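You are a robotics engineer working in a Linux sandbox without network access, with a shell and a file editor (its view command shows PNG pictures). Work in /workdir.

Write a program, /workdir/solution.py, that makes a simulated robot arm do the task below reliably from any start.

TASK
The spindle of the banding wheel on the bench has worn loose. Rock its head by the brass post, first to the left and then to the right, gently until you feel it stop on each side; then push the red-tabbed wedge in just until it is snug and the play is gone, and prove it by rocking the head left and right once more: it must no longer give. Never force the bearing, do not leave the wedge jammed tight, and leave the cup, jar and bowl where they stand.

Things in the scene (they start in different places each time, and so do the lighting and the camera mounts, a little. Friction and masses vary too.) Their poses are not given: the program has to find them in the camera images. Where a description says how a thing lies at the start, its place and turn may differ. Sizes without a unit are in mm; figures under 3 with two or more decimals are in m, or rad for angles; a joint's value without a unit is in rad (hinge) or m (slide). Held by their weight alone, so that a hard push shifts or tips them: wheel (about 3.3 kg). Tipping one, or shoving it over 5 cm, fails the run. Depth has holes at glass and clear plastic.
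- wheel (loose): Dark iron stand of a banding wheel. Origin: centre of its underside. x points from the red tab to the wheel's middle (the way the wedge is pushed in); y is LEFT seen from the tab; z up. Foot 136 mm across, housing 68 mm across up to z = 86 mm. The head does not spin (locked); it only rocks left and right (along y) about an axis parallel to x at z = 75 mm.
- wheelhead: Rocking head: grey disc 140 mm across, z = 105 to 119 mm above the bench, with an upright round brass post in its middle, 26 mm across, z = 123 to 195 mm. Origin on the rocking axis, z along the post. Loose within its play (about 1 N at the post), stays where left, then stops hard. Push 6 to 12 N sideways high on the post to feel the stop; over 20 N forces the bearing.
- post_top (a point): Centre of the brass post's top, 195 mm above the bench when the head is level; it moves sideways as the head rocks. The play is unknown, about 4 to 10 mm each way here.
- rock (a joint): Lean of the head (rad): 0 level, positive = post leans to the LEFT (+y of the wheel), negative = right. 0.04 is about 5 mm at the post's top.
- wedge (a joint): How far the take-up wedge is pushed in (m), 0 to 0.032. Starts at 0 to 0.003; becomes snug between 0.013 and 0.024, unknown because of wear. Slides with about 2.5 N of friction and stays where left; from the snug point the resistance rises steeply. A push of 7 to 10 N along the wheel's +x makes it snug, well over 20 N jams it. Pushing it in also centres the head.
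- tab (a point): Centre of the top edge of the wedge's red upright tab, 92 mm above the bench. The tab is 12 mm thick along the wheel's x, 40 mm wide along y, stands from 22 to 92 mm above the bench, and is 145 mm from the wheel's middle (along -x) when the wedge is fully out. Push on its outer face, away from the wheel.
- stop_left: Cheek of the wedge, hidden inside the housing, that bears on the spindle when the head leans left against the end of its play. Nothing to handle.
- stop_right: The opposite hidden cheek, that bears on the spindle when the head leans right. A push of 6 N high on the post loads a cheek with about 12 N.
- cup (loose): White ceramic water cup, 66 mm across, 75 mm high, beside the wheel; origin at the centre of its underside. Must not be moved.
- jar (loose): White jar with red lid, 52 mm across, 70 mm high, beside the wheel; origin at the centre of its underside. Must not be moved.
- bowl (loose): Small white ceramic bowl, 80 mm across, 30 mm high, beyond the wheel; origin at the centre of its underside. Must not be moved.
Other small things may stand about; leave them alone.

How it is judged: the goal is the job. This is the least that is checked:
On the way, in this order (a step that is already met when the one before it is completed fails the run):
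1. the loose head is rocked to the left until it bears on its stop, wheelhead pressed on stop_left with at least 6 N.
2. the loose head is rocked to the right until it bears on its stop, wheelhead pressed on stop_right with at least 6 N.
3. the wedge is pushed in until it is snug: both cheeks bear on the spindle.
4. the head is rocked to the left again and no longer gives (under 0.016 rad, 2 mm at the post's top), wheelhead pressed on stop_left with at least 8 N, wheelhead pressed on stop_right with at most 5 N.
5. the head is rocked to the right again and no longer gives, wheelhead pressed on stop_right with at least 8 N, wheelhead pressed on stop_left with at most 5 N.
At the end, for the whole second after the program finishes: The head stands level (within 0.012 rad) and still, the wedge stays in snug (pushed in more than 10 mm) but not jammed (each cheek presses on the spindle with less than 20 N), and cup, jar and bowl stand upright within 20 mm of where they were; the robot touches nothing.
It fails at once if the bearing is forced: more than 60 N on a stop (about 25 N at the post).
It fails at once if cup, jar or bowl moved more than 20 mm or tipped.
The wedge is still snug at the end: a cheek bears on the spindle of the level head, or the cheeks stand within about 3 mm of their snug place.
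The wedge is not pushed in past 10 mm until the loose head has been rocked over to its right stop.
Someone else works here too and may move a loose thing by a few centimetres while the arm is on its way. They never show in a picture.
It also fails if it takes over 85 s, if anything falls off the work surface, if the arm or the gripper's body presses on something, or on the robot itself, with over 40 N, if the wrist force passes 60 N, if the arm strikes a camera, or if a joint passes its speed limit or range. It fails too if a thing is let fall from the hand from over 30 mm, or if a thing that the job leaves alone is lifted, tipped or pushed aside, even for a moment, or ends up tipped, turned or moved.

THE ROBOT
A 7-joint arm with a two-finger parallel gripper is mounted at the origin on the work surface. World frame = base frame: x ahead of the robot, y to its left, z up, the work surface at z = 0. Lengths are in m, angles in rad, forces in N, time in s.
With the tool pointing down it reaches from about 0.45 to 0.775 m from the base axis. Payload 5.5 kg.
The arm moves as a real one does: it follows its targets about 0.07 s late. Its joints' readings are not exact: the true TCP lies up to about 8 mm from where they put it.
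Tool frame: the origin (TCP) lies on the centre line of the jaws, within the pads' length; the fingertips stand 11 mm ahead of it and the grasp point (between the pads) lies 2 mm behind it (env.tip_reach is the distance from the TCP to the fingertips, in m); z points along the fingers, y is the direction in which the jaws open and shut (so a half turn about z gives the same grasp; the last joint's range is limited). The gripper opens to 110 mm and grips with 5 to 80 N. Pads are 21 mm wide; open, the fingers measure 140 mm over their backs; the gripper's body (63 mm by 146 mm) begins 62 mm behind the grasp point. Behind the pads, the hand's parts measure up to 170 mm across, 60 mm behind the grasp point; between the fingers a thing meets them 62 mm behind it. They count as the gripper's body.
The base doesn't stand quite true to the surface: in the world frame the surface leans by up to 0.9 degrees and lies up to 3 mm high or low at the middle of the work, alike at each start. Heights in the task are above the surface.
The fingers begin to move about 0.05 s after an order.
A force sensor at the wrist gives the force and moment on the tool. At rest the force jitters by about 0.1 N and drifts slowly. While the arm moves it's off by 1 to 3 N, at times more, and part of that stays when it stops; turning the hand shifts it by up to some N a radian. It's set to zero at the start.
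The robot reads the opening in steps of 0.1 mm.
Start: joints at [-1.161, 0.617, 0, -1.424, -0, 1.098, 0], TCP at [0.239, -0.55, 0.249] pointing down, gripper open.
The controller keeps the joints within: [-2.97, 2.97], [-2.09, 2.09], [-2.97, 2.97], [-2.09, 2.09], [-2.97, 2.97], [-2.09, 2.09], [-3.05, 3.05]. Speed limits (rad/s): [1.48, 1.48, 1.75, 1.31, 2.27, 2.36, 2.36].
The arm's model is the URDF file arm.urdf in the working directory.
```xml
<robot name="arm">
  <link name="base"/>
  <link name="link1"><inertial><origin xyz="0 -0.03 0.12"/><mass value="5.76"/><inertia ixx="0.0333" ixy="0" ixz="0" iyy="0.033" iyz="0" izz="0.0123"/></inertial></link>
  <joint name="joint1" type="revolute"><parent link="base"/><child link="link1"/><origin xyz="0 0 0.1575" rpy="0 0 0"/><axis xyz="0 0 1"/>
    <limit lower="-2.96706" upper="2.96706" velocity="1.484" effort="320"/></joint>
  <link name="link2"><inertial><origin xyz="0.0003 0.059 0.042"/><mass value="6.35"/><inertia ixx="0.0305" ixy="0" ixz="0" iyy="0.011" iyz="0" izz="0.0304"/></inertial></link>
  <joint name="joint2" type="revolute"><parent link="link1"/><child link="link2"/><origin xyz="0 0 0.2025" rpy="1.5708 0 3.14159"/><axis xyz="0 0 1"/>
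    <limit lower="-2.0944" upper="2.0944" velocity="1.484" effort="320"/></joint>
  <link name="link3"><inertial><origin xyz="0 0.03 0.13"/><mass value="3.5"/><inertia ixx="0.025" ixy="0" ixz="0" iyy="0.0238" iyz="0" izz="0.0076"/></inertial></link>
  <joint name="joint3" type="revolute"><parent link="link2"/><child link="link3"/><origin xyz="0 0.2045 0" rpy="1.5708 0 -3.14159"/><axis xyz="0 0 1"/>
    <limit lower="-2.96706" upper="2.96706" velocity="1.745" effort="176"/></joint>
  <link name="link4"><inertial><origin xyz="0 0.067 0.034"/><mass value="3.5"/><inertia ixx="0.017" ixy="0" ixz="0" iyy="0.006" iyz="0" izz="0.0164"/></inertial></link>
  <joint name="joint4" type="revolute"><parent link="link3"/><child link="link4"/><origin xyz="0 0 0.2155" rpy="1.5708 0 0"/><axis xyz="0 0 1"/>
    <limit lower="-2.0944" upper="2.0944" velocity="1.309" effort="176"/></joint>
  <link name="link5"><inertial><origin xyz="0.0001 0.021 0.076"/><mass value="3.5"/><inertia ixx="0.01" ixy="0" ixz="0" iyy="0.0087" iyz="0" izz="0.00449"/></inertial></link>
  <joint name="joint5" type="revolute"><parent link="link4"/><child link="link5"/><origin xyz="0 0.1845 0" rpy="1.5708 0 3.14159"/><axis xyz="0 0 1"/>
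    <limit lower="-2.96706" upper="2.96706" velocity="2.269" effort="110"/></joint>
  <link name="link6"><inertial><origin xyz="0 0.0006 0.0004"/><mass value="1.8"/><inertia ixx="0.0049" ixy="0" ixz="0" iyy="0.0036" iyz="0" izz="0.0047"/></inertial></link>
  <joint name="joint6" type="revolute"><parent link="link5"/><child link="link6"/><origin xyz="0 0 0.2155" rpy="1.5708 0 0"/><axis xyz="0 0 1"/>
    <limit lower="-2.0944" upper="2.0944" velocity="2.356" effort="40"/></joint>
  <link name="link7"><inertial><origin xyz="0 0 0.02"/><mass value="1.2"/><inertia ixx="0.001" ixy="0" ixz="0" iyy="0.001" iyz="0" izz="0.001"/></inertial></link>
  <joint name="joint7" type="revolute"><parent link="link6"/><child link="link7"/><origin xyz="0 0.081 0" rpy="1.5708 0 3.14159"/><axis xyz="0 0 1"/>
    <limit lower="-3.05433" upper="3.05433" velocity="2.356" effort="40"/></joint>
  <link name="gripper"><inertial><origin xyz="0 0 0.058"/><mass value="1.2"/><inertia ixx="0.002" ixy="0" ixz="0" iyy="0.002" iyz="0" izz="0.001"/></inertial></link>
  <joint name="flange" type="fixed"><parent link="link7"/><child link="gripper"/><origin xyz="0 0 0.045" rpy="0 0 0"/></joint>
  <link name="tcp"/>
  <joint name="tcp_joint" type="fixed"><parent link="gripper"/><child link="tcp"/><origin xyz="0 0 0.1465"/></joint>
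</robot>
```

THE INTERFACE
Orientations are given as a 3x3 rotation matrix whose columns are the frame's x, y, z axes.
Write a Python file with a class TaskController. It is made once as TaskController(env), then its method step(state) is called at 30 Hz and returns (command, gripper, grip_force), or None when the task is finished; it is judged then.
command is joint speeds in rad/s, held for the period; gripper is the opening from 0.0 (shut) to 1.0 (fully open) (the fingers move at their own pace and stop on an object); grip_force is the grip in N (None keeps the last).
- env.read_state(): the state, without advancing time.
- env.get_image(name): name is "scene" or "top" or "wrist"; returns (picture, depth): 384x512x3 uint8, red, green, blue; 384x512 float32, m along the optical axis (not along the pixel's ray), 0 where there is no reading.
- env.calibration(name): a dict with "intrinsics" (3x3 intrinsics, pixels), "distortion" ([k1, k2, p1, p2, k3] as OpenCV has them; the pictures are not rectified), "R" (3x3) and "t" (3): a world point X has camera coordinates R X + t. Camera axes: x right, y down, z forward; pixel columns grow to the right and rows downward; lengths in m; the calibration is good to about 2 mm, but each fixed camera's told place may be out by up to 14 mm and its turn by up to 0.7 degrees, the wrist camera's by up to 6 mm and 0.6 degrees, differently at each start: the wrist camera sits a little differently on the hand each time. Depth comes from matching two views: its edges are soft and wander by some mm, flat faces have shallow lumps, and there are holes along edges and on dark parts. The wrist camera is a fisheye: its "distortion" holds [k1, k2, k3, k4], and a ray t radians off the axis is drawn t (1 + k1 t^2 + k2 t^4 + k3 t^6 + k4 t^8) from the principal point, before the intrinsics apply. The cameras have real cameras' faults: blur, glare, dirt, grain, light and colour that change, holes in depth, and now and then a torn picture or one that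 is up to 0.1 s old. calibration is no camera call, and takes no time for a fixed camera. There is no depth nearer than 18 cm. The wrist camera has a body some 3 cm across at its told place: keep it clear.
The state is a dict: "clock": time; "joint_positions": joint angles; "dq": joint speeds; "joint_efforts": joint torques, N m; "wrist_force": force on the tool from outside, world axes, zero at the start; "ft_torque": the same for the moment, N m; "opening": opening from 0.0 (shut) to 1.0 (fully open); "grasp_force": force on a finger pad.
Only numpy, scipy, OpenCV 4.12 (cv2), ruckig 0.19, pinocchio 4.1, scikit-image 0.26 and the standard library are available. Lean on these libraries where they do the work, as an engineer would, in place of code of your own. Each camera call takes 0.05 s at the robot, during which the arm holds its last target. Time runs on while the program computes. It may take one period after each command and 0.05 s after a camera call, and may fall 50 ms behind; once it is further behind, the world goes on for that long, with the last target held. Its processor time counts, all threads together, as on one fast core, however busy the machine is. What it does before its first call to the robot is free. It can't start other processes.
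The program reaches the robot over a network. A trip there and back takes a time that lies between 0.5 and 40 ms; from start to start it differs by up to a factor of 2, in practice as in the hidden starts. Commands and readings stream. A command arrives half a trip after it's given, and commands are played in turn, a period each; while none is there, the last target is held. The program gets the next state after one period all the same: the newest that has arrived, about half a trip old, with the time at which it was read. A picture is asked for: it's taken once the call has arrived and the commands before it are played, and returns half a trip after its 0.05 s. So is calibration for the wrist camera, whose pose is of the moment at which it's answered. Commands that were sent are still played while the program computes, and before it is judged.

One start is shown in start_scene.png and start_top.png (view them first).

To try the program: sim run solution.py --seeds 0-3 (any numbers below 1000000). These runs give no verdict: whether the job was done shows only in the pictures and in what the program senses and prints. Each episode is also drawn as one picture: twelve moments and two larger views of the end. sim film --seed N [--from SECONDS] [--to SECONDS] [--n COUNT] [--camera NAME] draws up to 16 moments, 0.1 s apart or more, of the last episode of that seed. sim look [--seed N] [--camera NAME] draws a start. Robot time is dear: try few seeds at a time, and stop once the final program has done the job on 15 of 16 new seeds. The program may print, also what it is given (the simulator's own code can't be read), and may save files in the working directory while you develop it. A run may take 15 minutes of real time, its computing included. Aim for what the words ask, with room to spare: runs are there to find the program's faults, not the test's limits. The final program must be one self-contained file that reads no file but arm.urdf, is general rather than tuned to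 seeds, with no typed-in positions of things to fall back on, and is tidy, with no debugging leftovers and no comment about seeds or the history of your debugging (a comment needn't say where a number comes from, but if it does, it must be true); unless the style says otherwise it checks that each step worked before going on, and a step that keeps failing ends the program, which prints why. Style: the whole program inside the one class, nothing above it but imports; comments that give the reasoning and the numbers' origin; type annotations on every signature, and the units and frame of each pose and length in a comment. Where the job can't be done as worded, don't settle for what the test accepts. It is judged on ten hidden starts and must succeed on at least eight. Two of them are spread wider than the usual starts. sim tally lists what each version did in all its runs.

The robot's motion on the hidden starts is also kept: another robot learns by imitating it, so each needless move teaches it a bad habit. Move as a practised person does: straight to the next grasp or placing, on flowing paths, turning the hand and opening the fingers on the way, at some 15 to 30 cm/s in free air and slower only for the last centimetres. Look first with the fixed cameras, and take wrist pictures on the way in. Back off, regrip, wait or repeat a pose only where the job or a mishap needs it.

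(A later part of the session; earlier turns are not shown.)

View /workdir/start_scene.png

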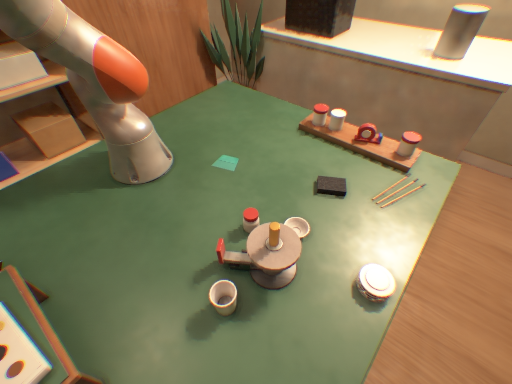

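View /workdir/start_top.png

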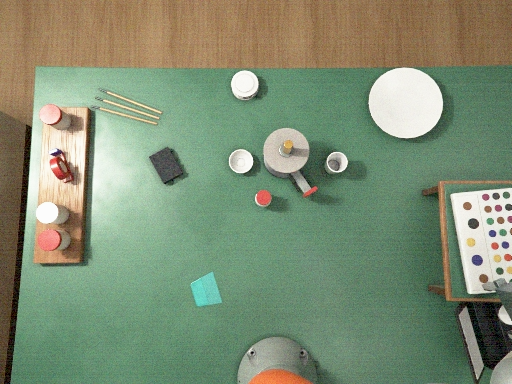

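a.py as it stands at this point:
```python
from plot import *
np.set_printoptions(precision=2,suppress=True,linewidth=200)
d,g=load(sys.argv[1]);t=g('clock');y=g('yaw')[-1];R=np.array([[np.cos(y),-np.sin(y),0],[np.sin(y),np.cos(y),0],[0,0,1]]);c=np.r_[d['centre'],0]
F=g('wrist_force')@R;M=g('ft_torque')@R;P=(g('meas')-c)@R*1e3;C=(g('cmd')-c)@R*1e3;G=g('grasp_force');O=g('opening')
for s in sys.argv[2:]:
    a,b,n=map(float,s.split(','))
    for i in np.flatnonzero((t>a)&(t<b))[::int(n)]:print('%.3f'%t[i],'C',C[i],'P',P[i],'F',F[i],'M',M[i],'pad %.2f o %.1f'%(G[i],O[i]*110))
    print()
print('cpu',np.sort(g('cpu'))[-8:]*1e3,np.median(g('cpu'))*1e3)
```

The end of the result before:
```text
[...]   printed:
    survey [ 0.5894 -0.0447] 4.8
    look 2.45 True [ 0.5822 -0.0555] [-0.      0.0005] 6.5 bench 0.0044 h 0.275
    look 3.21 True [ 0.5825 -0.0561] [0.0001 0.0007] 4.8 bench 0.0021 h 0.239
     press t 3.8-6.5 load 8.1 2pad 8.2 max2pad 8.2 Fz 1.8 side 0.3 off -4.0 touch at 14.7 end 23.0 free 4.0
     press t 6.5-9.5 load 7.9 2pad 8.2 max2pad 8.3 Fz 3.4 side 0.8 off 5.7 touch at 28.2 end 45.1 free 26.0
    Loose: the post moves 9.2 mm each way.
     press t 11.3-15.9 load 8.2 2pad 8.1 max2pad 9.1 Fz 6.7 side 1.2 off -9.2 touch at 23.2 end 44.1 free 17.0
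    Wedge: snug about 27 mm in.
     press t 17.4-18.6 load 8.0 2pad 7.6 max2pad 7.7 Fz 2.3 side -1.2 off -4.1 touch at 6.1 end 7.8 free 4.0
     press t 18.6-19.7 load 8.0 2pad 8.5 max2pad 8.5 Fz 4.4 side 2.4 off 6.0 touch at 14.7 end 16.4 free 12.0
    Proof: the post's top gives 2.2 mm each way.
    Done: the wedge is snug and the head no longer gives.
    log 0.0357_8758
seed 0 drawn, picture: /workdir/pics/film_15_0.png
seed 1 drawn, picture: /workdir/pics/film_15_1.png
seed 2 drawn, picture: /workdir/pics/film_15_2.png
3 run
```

```bash
cd /workdir; python plot.py data/r_0.0501*; python a.py data/r_0.0501* 13.6,15.2,2 16.4,19,1;  python a.py data/r_0.0357* 14.6,16.1,2
```

View /workdir/p.png

```text
13.625 C [-144.56   -0.1    82.38] P [-145.46   -0.2    82.33] F [-11.43  -5.22   2.7 ] M [-0.43  0.93 -0.11] pad 1.94 o 2.0
13.692 C [-144.14   -0.1    82.38] P [-145.06   -0.2    82.33] F [-11.25  -5.01   2.93] M [-0.43  0.92 -0.12] pad 1.93 o 2.0
13.758 C [-143.71   -0.1    82.38] P [-144.64   -0.2    82.33] F [-11.12  -5.07   2.49] M [-0.41  0.91 -0.11] pad 1.93 o 2.0
13.825 C [-143.28   -0.1    82.38] P [-144.21   -0.2    82.33] F [-11.32  -5.2    2.74] M [-0.44  0.92 -0.12] pad 1.93 o 2.0
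13.892 C [-142.85   -0.1    82.38] P [-143.77   -0.21   82.33] F [-11.29  -4.97   2.82] M [-0.44  0.92 -0.12] pad 1.92 o 2.0
13.958 C [-142.44   -0.1    82.38] P [-143.35   -0.21   82.33] F [-11.83  -5.15   2.99] M [-0.43  0.93 -0.12] pad 1.92 o 2.0
14.025 C [-142.04   -0.1    82.38] P [-142.93   -0.21   82.33] F [-11.57  -5.2    2.73] M [-0.45  0.95 -0.12] pad 1.99 o 2.0
14.092 C [-141.66   -0.1    82.38] P [-142.56   -0.22   82.32] F [-12.36  -5.17   3.49] M [-0.47  1.08 -0.13] pad 2.38 o 2.0
14.158 C [-141.34   -0.1    82.38] P [-142.23   -0.23   82.32] F [-12.92  -5.11   4.17] M [-0.49  1.21 -0.13] pad 2.73 o 2.0
14.225 C [-141.09   -0.1    82.38] P [-141.95   -0.23   82.31] F [-13.7   -5.14   4.92] M [-0.49  1.36 -0.14] pad 3.20 o 2.0
14.292 C [-140.9    -0.1    82.38] P [-141.72   -0.23   82.31] F [-14.52  -5.2    5.57] M [-0.51  1.49 -0.15] pad 3.54 o 2.0
14.358 C [-140.76   -0.1    82.38] P [-141.55   -0.24   82.3 ] F [-15.31  -5.42   6.02] M [-0.52  1.63 -0.16] pad 3.92 o 2.0
14.425 C [-140.66   -0.1    82.38] P [-141.42   -0.24   82.3 ] F [-15.43  -5.51   6.25] M [-0.53  1.66 -0.17] pad 4.02 o 2.0
14.492 C [-140.64   -0.1    82.38] P [-141.35   -0.24   82.29] F [-16.15  -5.44   7.  ] M [-0.54  1.79 -0.16] pad 4.40 o 2.0
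14.558 C [-140.64   -0.1    82.38] P [-141.27   -0.24   82.3 ] F [-15.32  -5.7    6.48] M [-0.54  1.64 -0.16] pad 3.96 o 2.0
14.625 C [-140.64   -0.1    82.38] P [-141.25   -0.25   82.3 ] F [-15.27  -5.7    6.18] M [-0.54  1.61 -0.16] pad 3.91 o 2.0
14.692 C [-140.64   -0.1    82.38] P [-141.24   -0.24   82.3 ] F [-15.3   -5.6    6.26] M [-0.55  1.62 -0.16] pad 3.90 o 2.0
14.758 C [-140.68   -0.1    82.38] P [-141.24   -0.25   82.3 ] F [-15.21  -5.63   6.19] M [-0.54  1.62 -0.16] pad 3.90 o 2.0
14.825 C [-141.8    -0.1    82.38] P [-141.26   -0.23   82.3 ] F [-14.22  -5.4    5.18] M [-0.49  1.44 -0.14] pad 3.41 o 2.0
14.892 C [-144.69   -0.1    82.38] P [-141.63   -0.16   82.31] F [-6.49 -3.87 -0.27] M [-0.12  0.18 -0.06] pad 0.01 o 2.0
14.958 C [-147.55   -0.1    82.72] P [-143.46   -0.11   82.37] F [-7.06 -3.51  0.17] M [-0.11  0.21 -0.05] pad 0.00 o 2.0
15.025 C [-148.6    -0.1    85.13] P [-146.37   -0.11   82.55] F [-8.18 -3.73 -1.06] M [-0.11  0.28 -0.06] pad 0.00 o 2.0
15.092 C [-148.64   -0.1    90.97] P [-148.33   -0.12   84.06] F [-8.65 -3.23 -1.63] M [-0.12  0.3  -0.06] pad 0.00 o 2.0
15.158 C [-148.64   -0.1   100.37] P [-148.78   -0.12   88.45] F [-8.18 -3.43 -2.42] M [-0.13  0.26 -0.06] pad 0.00 o 2.0

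16.425 C [ -0.11   0.8  190.38] P [ -1.08   0.01 190.32] F [-6.19 -4.07 -0.18] M [-0.12  0.16 -0.05] pad 0.00 o 38.0
16.458 C [ -0.17   1.5  190.38] P [ -0.4    0.18 190.31] F [-6.27 -3.97  0.02] M [-0.13  0.17 -0.06] pad 0.00 o 38.0
16.492 C [ -0.2    2.2  190.38] P [ -0.15   0.48 190.31] F [-6.63 -3.97 -0.22] M [-0.14  0.21 -0.06] pad 0.00 o 38.0
16.525 C [ -0.2    2.68 190.38] P [ -0.12   0.95 190.32] F [-7.12 -3.7  -0.04] M [-0.14  0.22 -0.06] pad 0.00 o 38.0
16.558 C [ -0.2    3.06 190.38] P [ -0.16   1.57 190.33] F [-7.36 -3.56 -0.21] M [-0.11  0.24 -0.06] pad 0.00 o 38.0
16.592 C [ -0.2    3.44 190.38] P [ -0.18   2.19 190.35] F [-7.5  -3.35 -0.31] M [-0.09  0.24 -0.06] pad 0.00 o 38.0
16.625 C [ -0.2    3.83 190.38] P [ -0.2    2.7  190.36] F [-7.48 -3.21 -0.24] M [-0.1   0.25 -0.06] pad 0.00 o 38.0
16.658 C [ -0.2    4.21 190.38] P [ -0.21   3.13 190.36] F [-7.52 -3.36 -0.12] M [-0.11  0.25 -0.06] pad 0.00 o 38.0
16.692 C [ -0.2    4.6  190.38] P [ -0.21   3.51 190.37] F [-7.78 -3.32 -0.23] M [-0.11  0.25 -0.06] pad 0.00 o 38.0
16.725 C [ -0.2    4.99 190.38] P [ -0.21   3.9  190.37] F [-7.48 -3.23 -0.32] M [-0.1   0.24 -0.06] pad 0.00 o 38.0
16.758 C [ -0.2    5.38 190.38] P [ -0.21   4.28 190.37] F [-7.55 -3.32 -0.2 ] M [-0.11  0.25 -0.06] pad 0.00 o 38.0
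16.792 C [ -0.2    5.76 190.38] P [ -0.21   4.66 190.37] F [-7.36 -3.64 -0.45] M [-0.11  0.25 -0.06] pad 0.00 o 38.0
16.825 C [ -0.2    6.14 190.38] P [ -0.21   5.05 190.37] F [-7.15 -3.43 -0.08] M [-0.12  0.24 -0.06] pad 0.00 o 38.0
16.858 C [ -0.2    6.51 190.38] P [ -0.21   5.44 190.37] F [-7.15 -3.59 -0.06] M [-0.11  0.24 -0.06] pad 0.00 o 38.0
16.892 C [ -0.2    6.89 190.38] P [ -0.21   5.82 190.37] F [-6.88 -3.75 -0.01] M [-0.11  0.23 -0.06] pad 0.00 o 38.0
16.925 C [ -0.2    7.24 190.38] P [ -0.2    6.19 190.38] F [-6.95 -4.95  0.31] M [-0.38  0.23 -0.05] pad 0.64 o 38.0
16.958 C [ -0.2    7.55 190.38] P [ -0.2    6.49 190.38] F [-7.43 -6.48  1.07] M [-0.65  0.26 -0.06] pad 1.28 o 38.0
16.992 C [ -0.2    7.8  190.38] P [ -0.19   6.77 190.4 ] F [-7.38 -7.57  1.81] M [-0.88  0.27 -0.06] pad 1.86 o 38.0
17.025 C [ -0.2    8.   190.38] P [ -0.19   7.03 190.41] F [-7.65 -8.44  2.54] M [-1.09  0.29 -0.08] pad 2.39 o 38.0
17.058 C [ -0.2    8.16 190.38] P [ -0.18   7.24 190.42] F [-7.54 -9.24  2.92] M [-1.28  0.31 -0.07] pad 2.85 o 38.0
17.092 C [ -0.2    8.29 190.38] P [ -0.18   7.42 190.43] F [-7.66 -9.93  3.37] M [-1.44  0.33 -0.08] pad 3.21 o 38.0
17.125 C [ -0.2    8.39 190.38] P [ -0.17   7.56 190.44] F [ -7.81 -10.48   3.61] M [-1.54  0.33 -0.08] pad 3.49 o 38.1
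17.158 C [ -0.2    8.46 190.38] P [ -0.17   7.67 190.45] F [ -7.94 -10.84   3.66] M [-1.64  0.34 -0.08] pad 3.70 o 38.1
17.192 C [ -0.2    8.52 190.38] P [ -0.17   7.76 190.46] F [ -7.86 -11.24   3.71] M [-1.71  0.35 -0.08] pad 3.86 o 38.1
17.225 C [ -0.2    8.54 190.38] P [ -0.17   7.82 190.46] F [ -7.89 -11.59   3.74] M [-1.75  0.35 -0.09] pad 3.98 o 38.1
17.258 C [ -0.2    8.54 190.38] P [ -0.16   7.87 190.46] F [ -7.95 -11.68   3.86] M [-1.79  0.36 -0.08] pad 4.07 o 38.1
17.292 C [ -0.2    8.54 190.38] P [ -0.16   7.9  190.46] F [ -7.95 -11.96   3.84] M [-1.8   0.36 -0.09] pad 4.12 o 38.1
17.325 C [ -0.2    8.54 190.38] P [ -0.16   7.92 190.47] F [ -7.99 -11.83   3.65] M [-1.81  0.36 -0.08] pad 4.12 o 38.1
17.358 C [ -0.2    8.54 190.38] P [ -0.16   7.92 190.46] F [ -8.01 -11.9    3.78] M [-1.8   0.35 -0.08] pad 4.11 o 38.1
17.392 C [ -0.2    8.54 190.38] P [ -0.16   7.92 190.47] F [ -7.82 -11.91   3.85] M [-1.8   0.36 -0.09] pad 4.10 o 38.1
17.425 C [ -0.2    8.54 190.38] P [ -0.16   7.92 190.46] F [ -7.96 -11.83   3.76] M [-1.8   0.36 -0.08] pad 4.09 o 38.1
17.458 C [ -0.2    8.54 190.38] P [ -0.16   7.92 190.46] F [ -7.98 -11.74   3.74] M [-1.8   0.36 -0.08] pad 4.09 o 38.1
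17.492 C [ -0.2    8.54 190.38] P [ -0.16   7.92 190.46] F [ -7.96 -11.86   3.78] M [-1.8   0.36 -0.08] pad 4.09 o 38.1
17.525 C [ -0.2    8.5  190.38] P [ -0.16   7.92 190.46] F [ -8.02 -11.76   3.81] M [-1.79  0.36 -0.09] pad 4.09 o 38.1
17.558 C [ -0.2    8.19 190.38] P [ -0.16   7.92 190.47] F [ -8.01 -11.85   3.74] M [-1.79  0.37 -0.08] pad 4.08 o 38.1
17.592 C [ -0.2    7.36 190.38] P [ -0.15   7.86 190.47] F [ -7.89 -11.21   3.58] M [-1.71  0.35 -0.08] pad 3.92 o 38.1
17.625 C [ -0.2    5.84 190.38] P [ -0.14   7.73 190.46] F [-7.73 -9.53  3.06] M [-1.44  0.32 -0.08] pad 3.33 o 38.1
17.658 C [ -0.2    3.8  190.38] P [ -0.13   7.39 190.46] F [-7.63 -6.83  2.04] M [-0.96  0.24 -0.06] pad 2.19 o 38.1
17.692 C [ -0.2    1.51 190.38] P [ -0.15   6.61 190.44] F [-7.57 -2.68  0.16] M [-0.13  0.21 -0.06] pad 0.23 o 38.0
17.725 C [ -0.2   -0.78 190.38] P [ -0.19   5.3  190.4 ] F [-7.9  -2.13 -0.29] M [-0.02  0.24 -0.07] pad 0.00 o 38.0
17.758 C [ -0.2   -2.8  190.38] P [ -0.21   3.43 190.38] F [-7.75 -2.78 -0.3 ] M [-0.06  0.24 -0.06] pad 0.00 o 38.0
17.792 C [ -0.21  -4.29 190.38] P [ -0.21   1.25 190.37] F [-7.33 -3.68  0.16] M [-0.1   0.25 -0.05] pad 0.00 o 38.0
17.825 C [ -0.26  -5.17 190.38] P [ -0.21  -0.94 190.37] F [-7.08 -4.08  0.09] M [-0.14  0.24 -0.06] pad 0.00 o 38.0
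17.858 C [ -0.31  -5.66 190.38] P [ -0.21  -2.85 190.37] F [-7.14 -4.2  -0.42] M [-0.18  0.24 -0.06] pad 0.00 o 38.0
17.892 C [ -0.34  -6.02 190.38] P [ -0.22  -4.26 190.37] F [-6.98 -4.   -0.29] M [-0.18  0.23 -0.06] pad 0.00 o 38.0
17.925 C [ -0.34  -6.4  190.38] P [ -0.26  -5.19 190.37] F [-7.22 -4.03  0.04] M [-0.16  0.24 -0.05] pad 0.00 o 38.0
17.958 C [ -0.34  -6.77 190.38] P [ -0.3   -5.75 190.38] F [-7.39 -3.61  0.24] M [-0.14  0.24 -0.06] pad 0.00 o 38.0
17.992 C [ -0.34  -7.13 190.38] P [ -0.32  -6.15 190.38] F [-7.25 -2.87  0.22] M [-0.    0.22 -0.05] pad 0.30 o 38.0
18.025 C [ -0.34  -7.45 190.38] P [ -0.33  -6.46 190.39] F [-7.18 -1.53  0.91] M [ 0.29  0.24 -0.05] pad 1.01 o 38.0
18.058 C [ -0.34  -7.72 190.38] P [ -0.33  -6.72 190.4 ] F [-7.34 -0.31  1.23] M [ 0.52  0.26 -0.05] pad 1.57 o 38.0
18.092 C [ -0.34  -7.94 190.38] P [ -0.32  -6.96 190.42] F [-7.67  0.61  1.74] M [ 0.73  0.3  -0.04] pad 2.08 o 38.0
18.125 C [ -0.34  -8.11 190.38] P [ -0.32  -7.19 190.43] F [-7.66  1.68  1.79] M [ 0.92  0.32 -0.04] pad 2.55 o 38.0
18.158 C [ -0.34  -8.25 190.38] P [ -0.32  -7.37 190.44] F [-7.77  2.37  1.91] M [ 1.08  0.35 -0.04] pad 2.94 o 38.0
18.192 C [ -0.34  -8.35 190.38] P [ -0.32  -7.52 190.46] F [-7.98  2.75  2.05] M [ 1.2   0.36 -0.03] pad 3.24 o 38.0
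18.225 C [ -0.34  -8.43 190.38] P [ -0.33  -7.64 190.46] F [-8.01  3.12  2.16] M [ 1.29  0.37 -0.03] pad 3.47 o 38.1
18.258 C [ -0.34  -8.5  190.38] P [ -0.32  -7.73 190.46] F [-8.07  3.62  2.32] M [ 1.36  0.38 -0.03] pad 3.64 o 38.1
18.292 C [ -0.34  -8.53 190.38] P [ -0.32  -7.79 190.46] F [-7.91  3.97  2.33] M [ 1.41  0.38 -0.02] pad 3.77 o 38.1
18.325 C [ -0.34  -8.53 190.38] P [ -0.32  -7.85 190.47] F [-7.97  4.04  2.48] M [ 1.45  0.39 -0.03] pad 3.87 o 38.1
18.358 C [ -0.34  -8.53 190.38] P [ -0.32  -7.89 190.47] F [-8.06  4.17  2.52] M [ 1.47  0.39 -0.03] pad 3.93 o 38.1
18.392 C [ -0.34  -8.53 190.38] P [ -0.32  -7.91 190.48] F [-8.03  4.08  2.47] M [ 1.47  0.39 -0.03] pad 3.94 o 38.1
18.425 C [ -0.34  -8.53 190.38] P [ -0.32  -7.91 190.48] F [-8.03  4.19  2.52] M [ 1.48  0.39 -0.03] pad 3.92 o 38.1
18.458 C [ -0.34  -8.53 190.38] P [ -0.32  -7.9  190.48] F [-8.06  4.15  2.4 ] M [ 1.46  0.39 -0.03] pad 3.91 o 38.1
18.492 C [ -0.34  -8.53 190.38] P [ -0.32  -7.9  190.48] F [-8.01  4.14  2.45] M [ 1.46  0.39 -0.02] pad 3.90 o 38.1
18.525 C [ -0.34  -8.53 190.38] P [ -0.33  -7.91 190.47] F [-8.05  4.1   2.53] M [ 1.46  0.39 -0.03] pad 3.90 o 38.1
18.558 C [ -0.34  -8.53 190.38] P [ -0.33  -7.91 190.47] F [-8.14  4.08  2.45] M [ 1.45  0.39 -0.03] pad 3.90 o 38.1
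18.592 C [ -0.34  -8.48 190.38] P [ -0.33  -7.91 190.47] F [-8.08  4.12  2.55] M [ 1.46  0.39 -0.03] pad 3.90 o 38.1
18.625 C [ -0.33  -8.17 190.38] P [ -0.33  -7.9  190.48] F [-8.07  4.07  2.26] M [ 1.45  0.4  -0.03] pad 3.89 o 38.1
18.658 C [ -0.29  -7.35 190.38] P [ -0.33  -7.84 190.48] F [-8.03  3.66  2.22] M [ 1.37  0.4  -0.03] pad 3.73 o 38.1
18.692 C [ -0.24  -6.   190.38] P [ -0.34  -7.72 190.47] F [-8.46  1.96  2.38] M [ 1.13  0.46 -0.02] pad 3.16 o 38.1
18.725 C [ -0.17  -4.37 190.38] P [ -0.34  -7.38 190.46] F [-8.84 -0.36  1.68] M [ 0.67  0.52 -0.02] pad 2.08 o 38.1
18.758 C [ -0.11  -2.72 190.42] P [ -0.32  -6.66 190.43] F [-7.86 -3.82  0.09] M [-0.06  0.33 -0.04] pad 0.26 o 38.0
18.792 C [ -0.05  -1.32 190.72] P [ -0.24  -5.57 190.4 ] F [-7.11 -4.18  0.09] M [-0.16  0.24 -0.06] pad 0.00 o 38.0
18.825 C [ -0.02  -0.42 191.54] P [ -0.16  -4.13 190.42] F [-7.53 -2.95 -0.39] M [-0.12  0.24 -0.06] pad 0.00 o 38.0
18.858 C [ -0.    -0.06 193.13] P [ -0.12  -2.62 190.56] F [-7.18 -2.56 -0.84] M [-0.08  0.23 -0.06] pad 0.00 o 38.0
18.892 C [ -0.    -0.   195.61] P [ -0.11  -1.34 191.02] F [-6.83 -2.58 -1.26] M [-0.06  0.23 -0.05] pad 0.00 o 38.0
18.925 C [ -0.    -0.   198.97] P [ -0.13  -0.5  192.02] F [-6.91 -2.61 -1.77] M [-0.05  0.23 -0.06] pad 0.00 o 38.0
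18.958 C [ -0.    -0.   203.14] P [ -0.16  -0.09 193.76] F [-7.15 -2.79 -2.03] M [-0.08  0.23 -0.05] pad 0.00 o 38.0
18.992 C [ -0.    -0.   207.88] P [ -0.18   0.04 196.35] F [-7.33 -3.73 -2.4 ] M [-0.1   0.24 -0.06] pad 0.00 o 38.0

cpu [ 0.69  0.77  0.82  0.86 11.2  13.8  17.45 59.06] 0.0
14.625 C [-138.84   -0.     82.06] P [-139.77   -0.05   82.04] F [-4.07  1.3   3.46] M [-0.25  0.68 -0.04] pad 1.99 o 2.0
14.692 C [-138.36   -0.     82.06] P [-139.31   -0.05   82.04] F [-3.96  1.11  3.38] M [-0.25  0.68 -0.04] pad 1.98 o 2.0
14.758 C [-137.89   -0.     82.06] P [-138.85   -0.05   82.03] F [-4.13  1.18  3.06] M [-0.24  0.68 -0.04] pad 1.98 o 2.0
14.825 C [-137.44   -0.     82.06] P [-138.37   -0.05   82.04] F [-4.27  0.97  3.15] M [-0.26  0.68 -0.05] pad 1.98 o 2.0
14.892 C [-136.99   -0.     82.06] P [-137.91   -0.05   82.04] F [-4.12  1.19  3.13] M [-0.25  0.67 -0.05] pad 1.97 o 2.0
14.958 C [-136.54   -0.     82.06] P [-137.45   -0.05   82.04] F [-4.3   1.    3.26] M [-0.26  0.67 -0.04] pad 1.97 o 2.0
15.025 C [-136.1    -0.     82.06] P [-137.     -0.04   82.04] F [-4.38  1.01  3.19] M [-0.26  0.67 -0.04] pad 1.96 o 2.0
15.092 C [-135.66   -0.     82.06] P [-136.56   -0.05   82.04] F [-4.54  1.48  3.06] M [-0.25  0.67 -0.04] pad 1.95 o 2.0
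15.158 C [-135.23   -0.     82.06] P [-136.12   -0.05   82.04] F [-4.69  1.27  3.4 ] M [-0.27  0.72 -0.04] pad 2.09 o 2.0
15.225 C [-134.84   -0.     82.06] P [-135.73   -0.05   82.03] F [-5.34  0.98  4.08] M [-0.3   0.89 -0.06] pad 2.56 o 2.0
15.292 C [-134.51   -0.     82.06] P [-135.38   -0.06   82.03] F [-6.32  0.82  5.02] M [-0.32  1.04 -0.06] pad 3.05 o 2.0
15.358 C [-134.27   -0.     82.06] P [-135.1    -0.06   82.02] F [-6.97  1.03  5.83] M [-0.34  1.18 -0.07] pad 3.47 o 2.0
15.425 C [-134.07   -0.     82.06] P [-134.88   -0.06   82.02] F [-7.19  0.87  6.41] M [-0.33  1.26 -0.08] pad 3.69 o 2.0
15.492 C [-133.93   -0.     82.06] P [-134.7    -0.05   82.01] F [-8.06  0.86  7.16] M [-0.34  1.37 -0.08] pad 3.99 o 2.0
15.558 C [-133.85   -0.     82.06] P [-134.6    -0.05   82.  ] F [-9.42  0.79  7.82] M [-0.37  1.58 -0.08] pad 4.57 o 2.0
15.625 C [-133.85   -0.     82.06] P [-134.51   -0.05   82.  ] F [-8.75  0.87  7.1 ] M [-0.35  1.49 -0.08] pad 4.33 o 2.0
15.692 C [-133.85   -0.     82.06] P [-134.46   -0.06   82.  ] F [-8.32  0.92  6.65] M [-0.34  1.42 -0.08] pad 4.11 o 2.0
15.758 C [-133.85   -0.     82.06] P [-134.44   -0.05   82.  ] F [-8.34  0.91  6.65] M [-0.34  1.41 -0.07] pad 4.08 o 2.0
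15.825 C [-133.85   -0.     82.06] P [-134.44   -0.06   82.  ] F [-8.26  0.89  6.65] M [-0.34  1.41 -0.07] pad 4.07 o 2.0
15.892 C [-134.2    -0.     82.06] P [-134.44   -0.06   82.  ] F [-8.29  0.86  6.58] M [-0.35  1.4  -0.08] pad 4.05 o 2.0
15.958 C [-136.33   -0.     82.06] P [-134.51   -0.11   82.02] F [-3.49  1.09  3.28] M [-0.27  0.63 -0.04] pad 1.89 o 2.0
16.025 C [-139.46   -0.     82.1 ] P [-135.48   -0.03   82.05] F [1.03 2.23 0.37] M [-0.01 -0.09  0.  ] pad 0.00 o 2.0
16.092 C [-141.54   -0.     83.23] P [-138.12    0.     82.09] F [-0.28  2.76 -0.08] M [-0.02 -0.    0.  ] pad 0.00 o 2.0

cpu [ 0.71  0.71  0.75  0.77 11.26 15.93 18.64 53.83] 0.0
```

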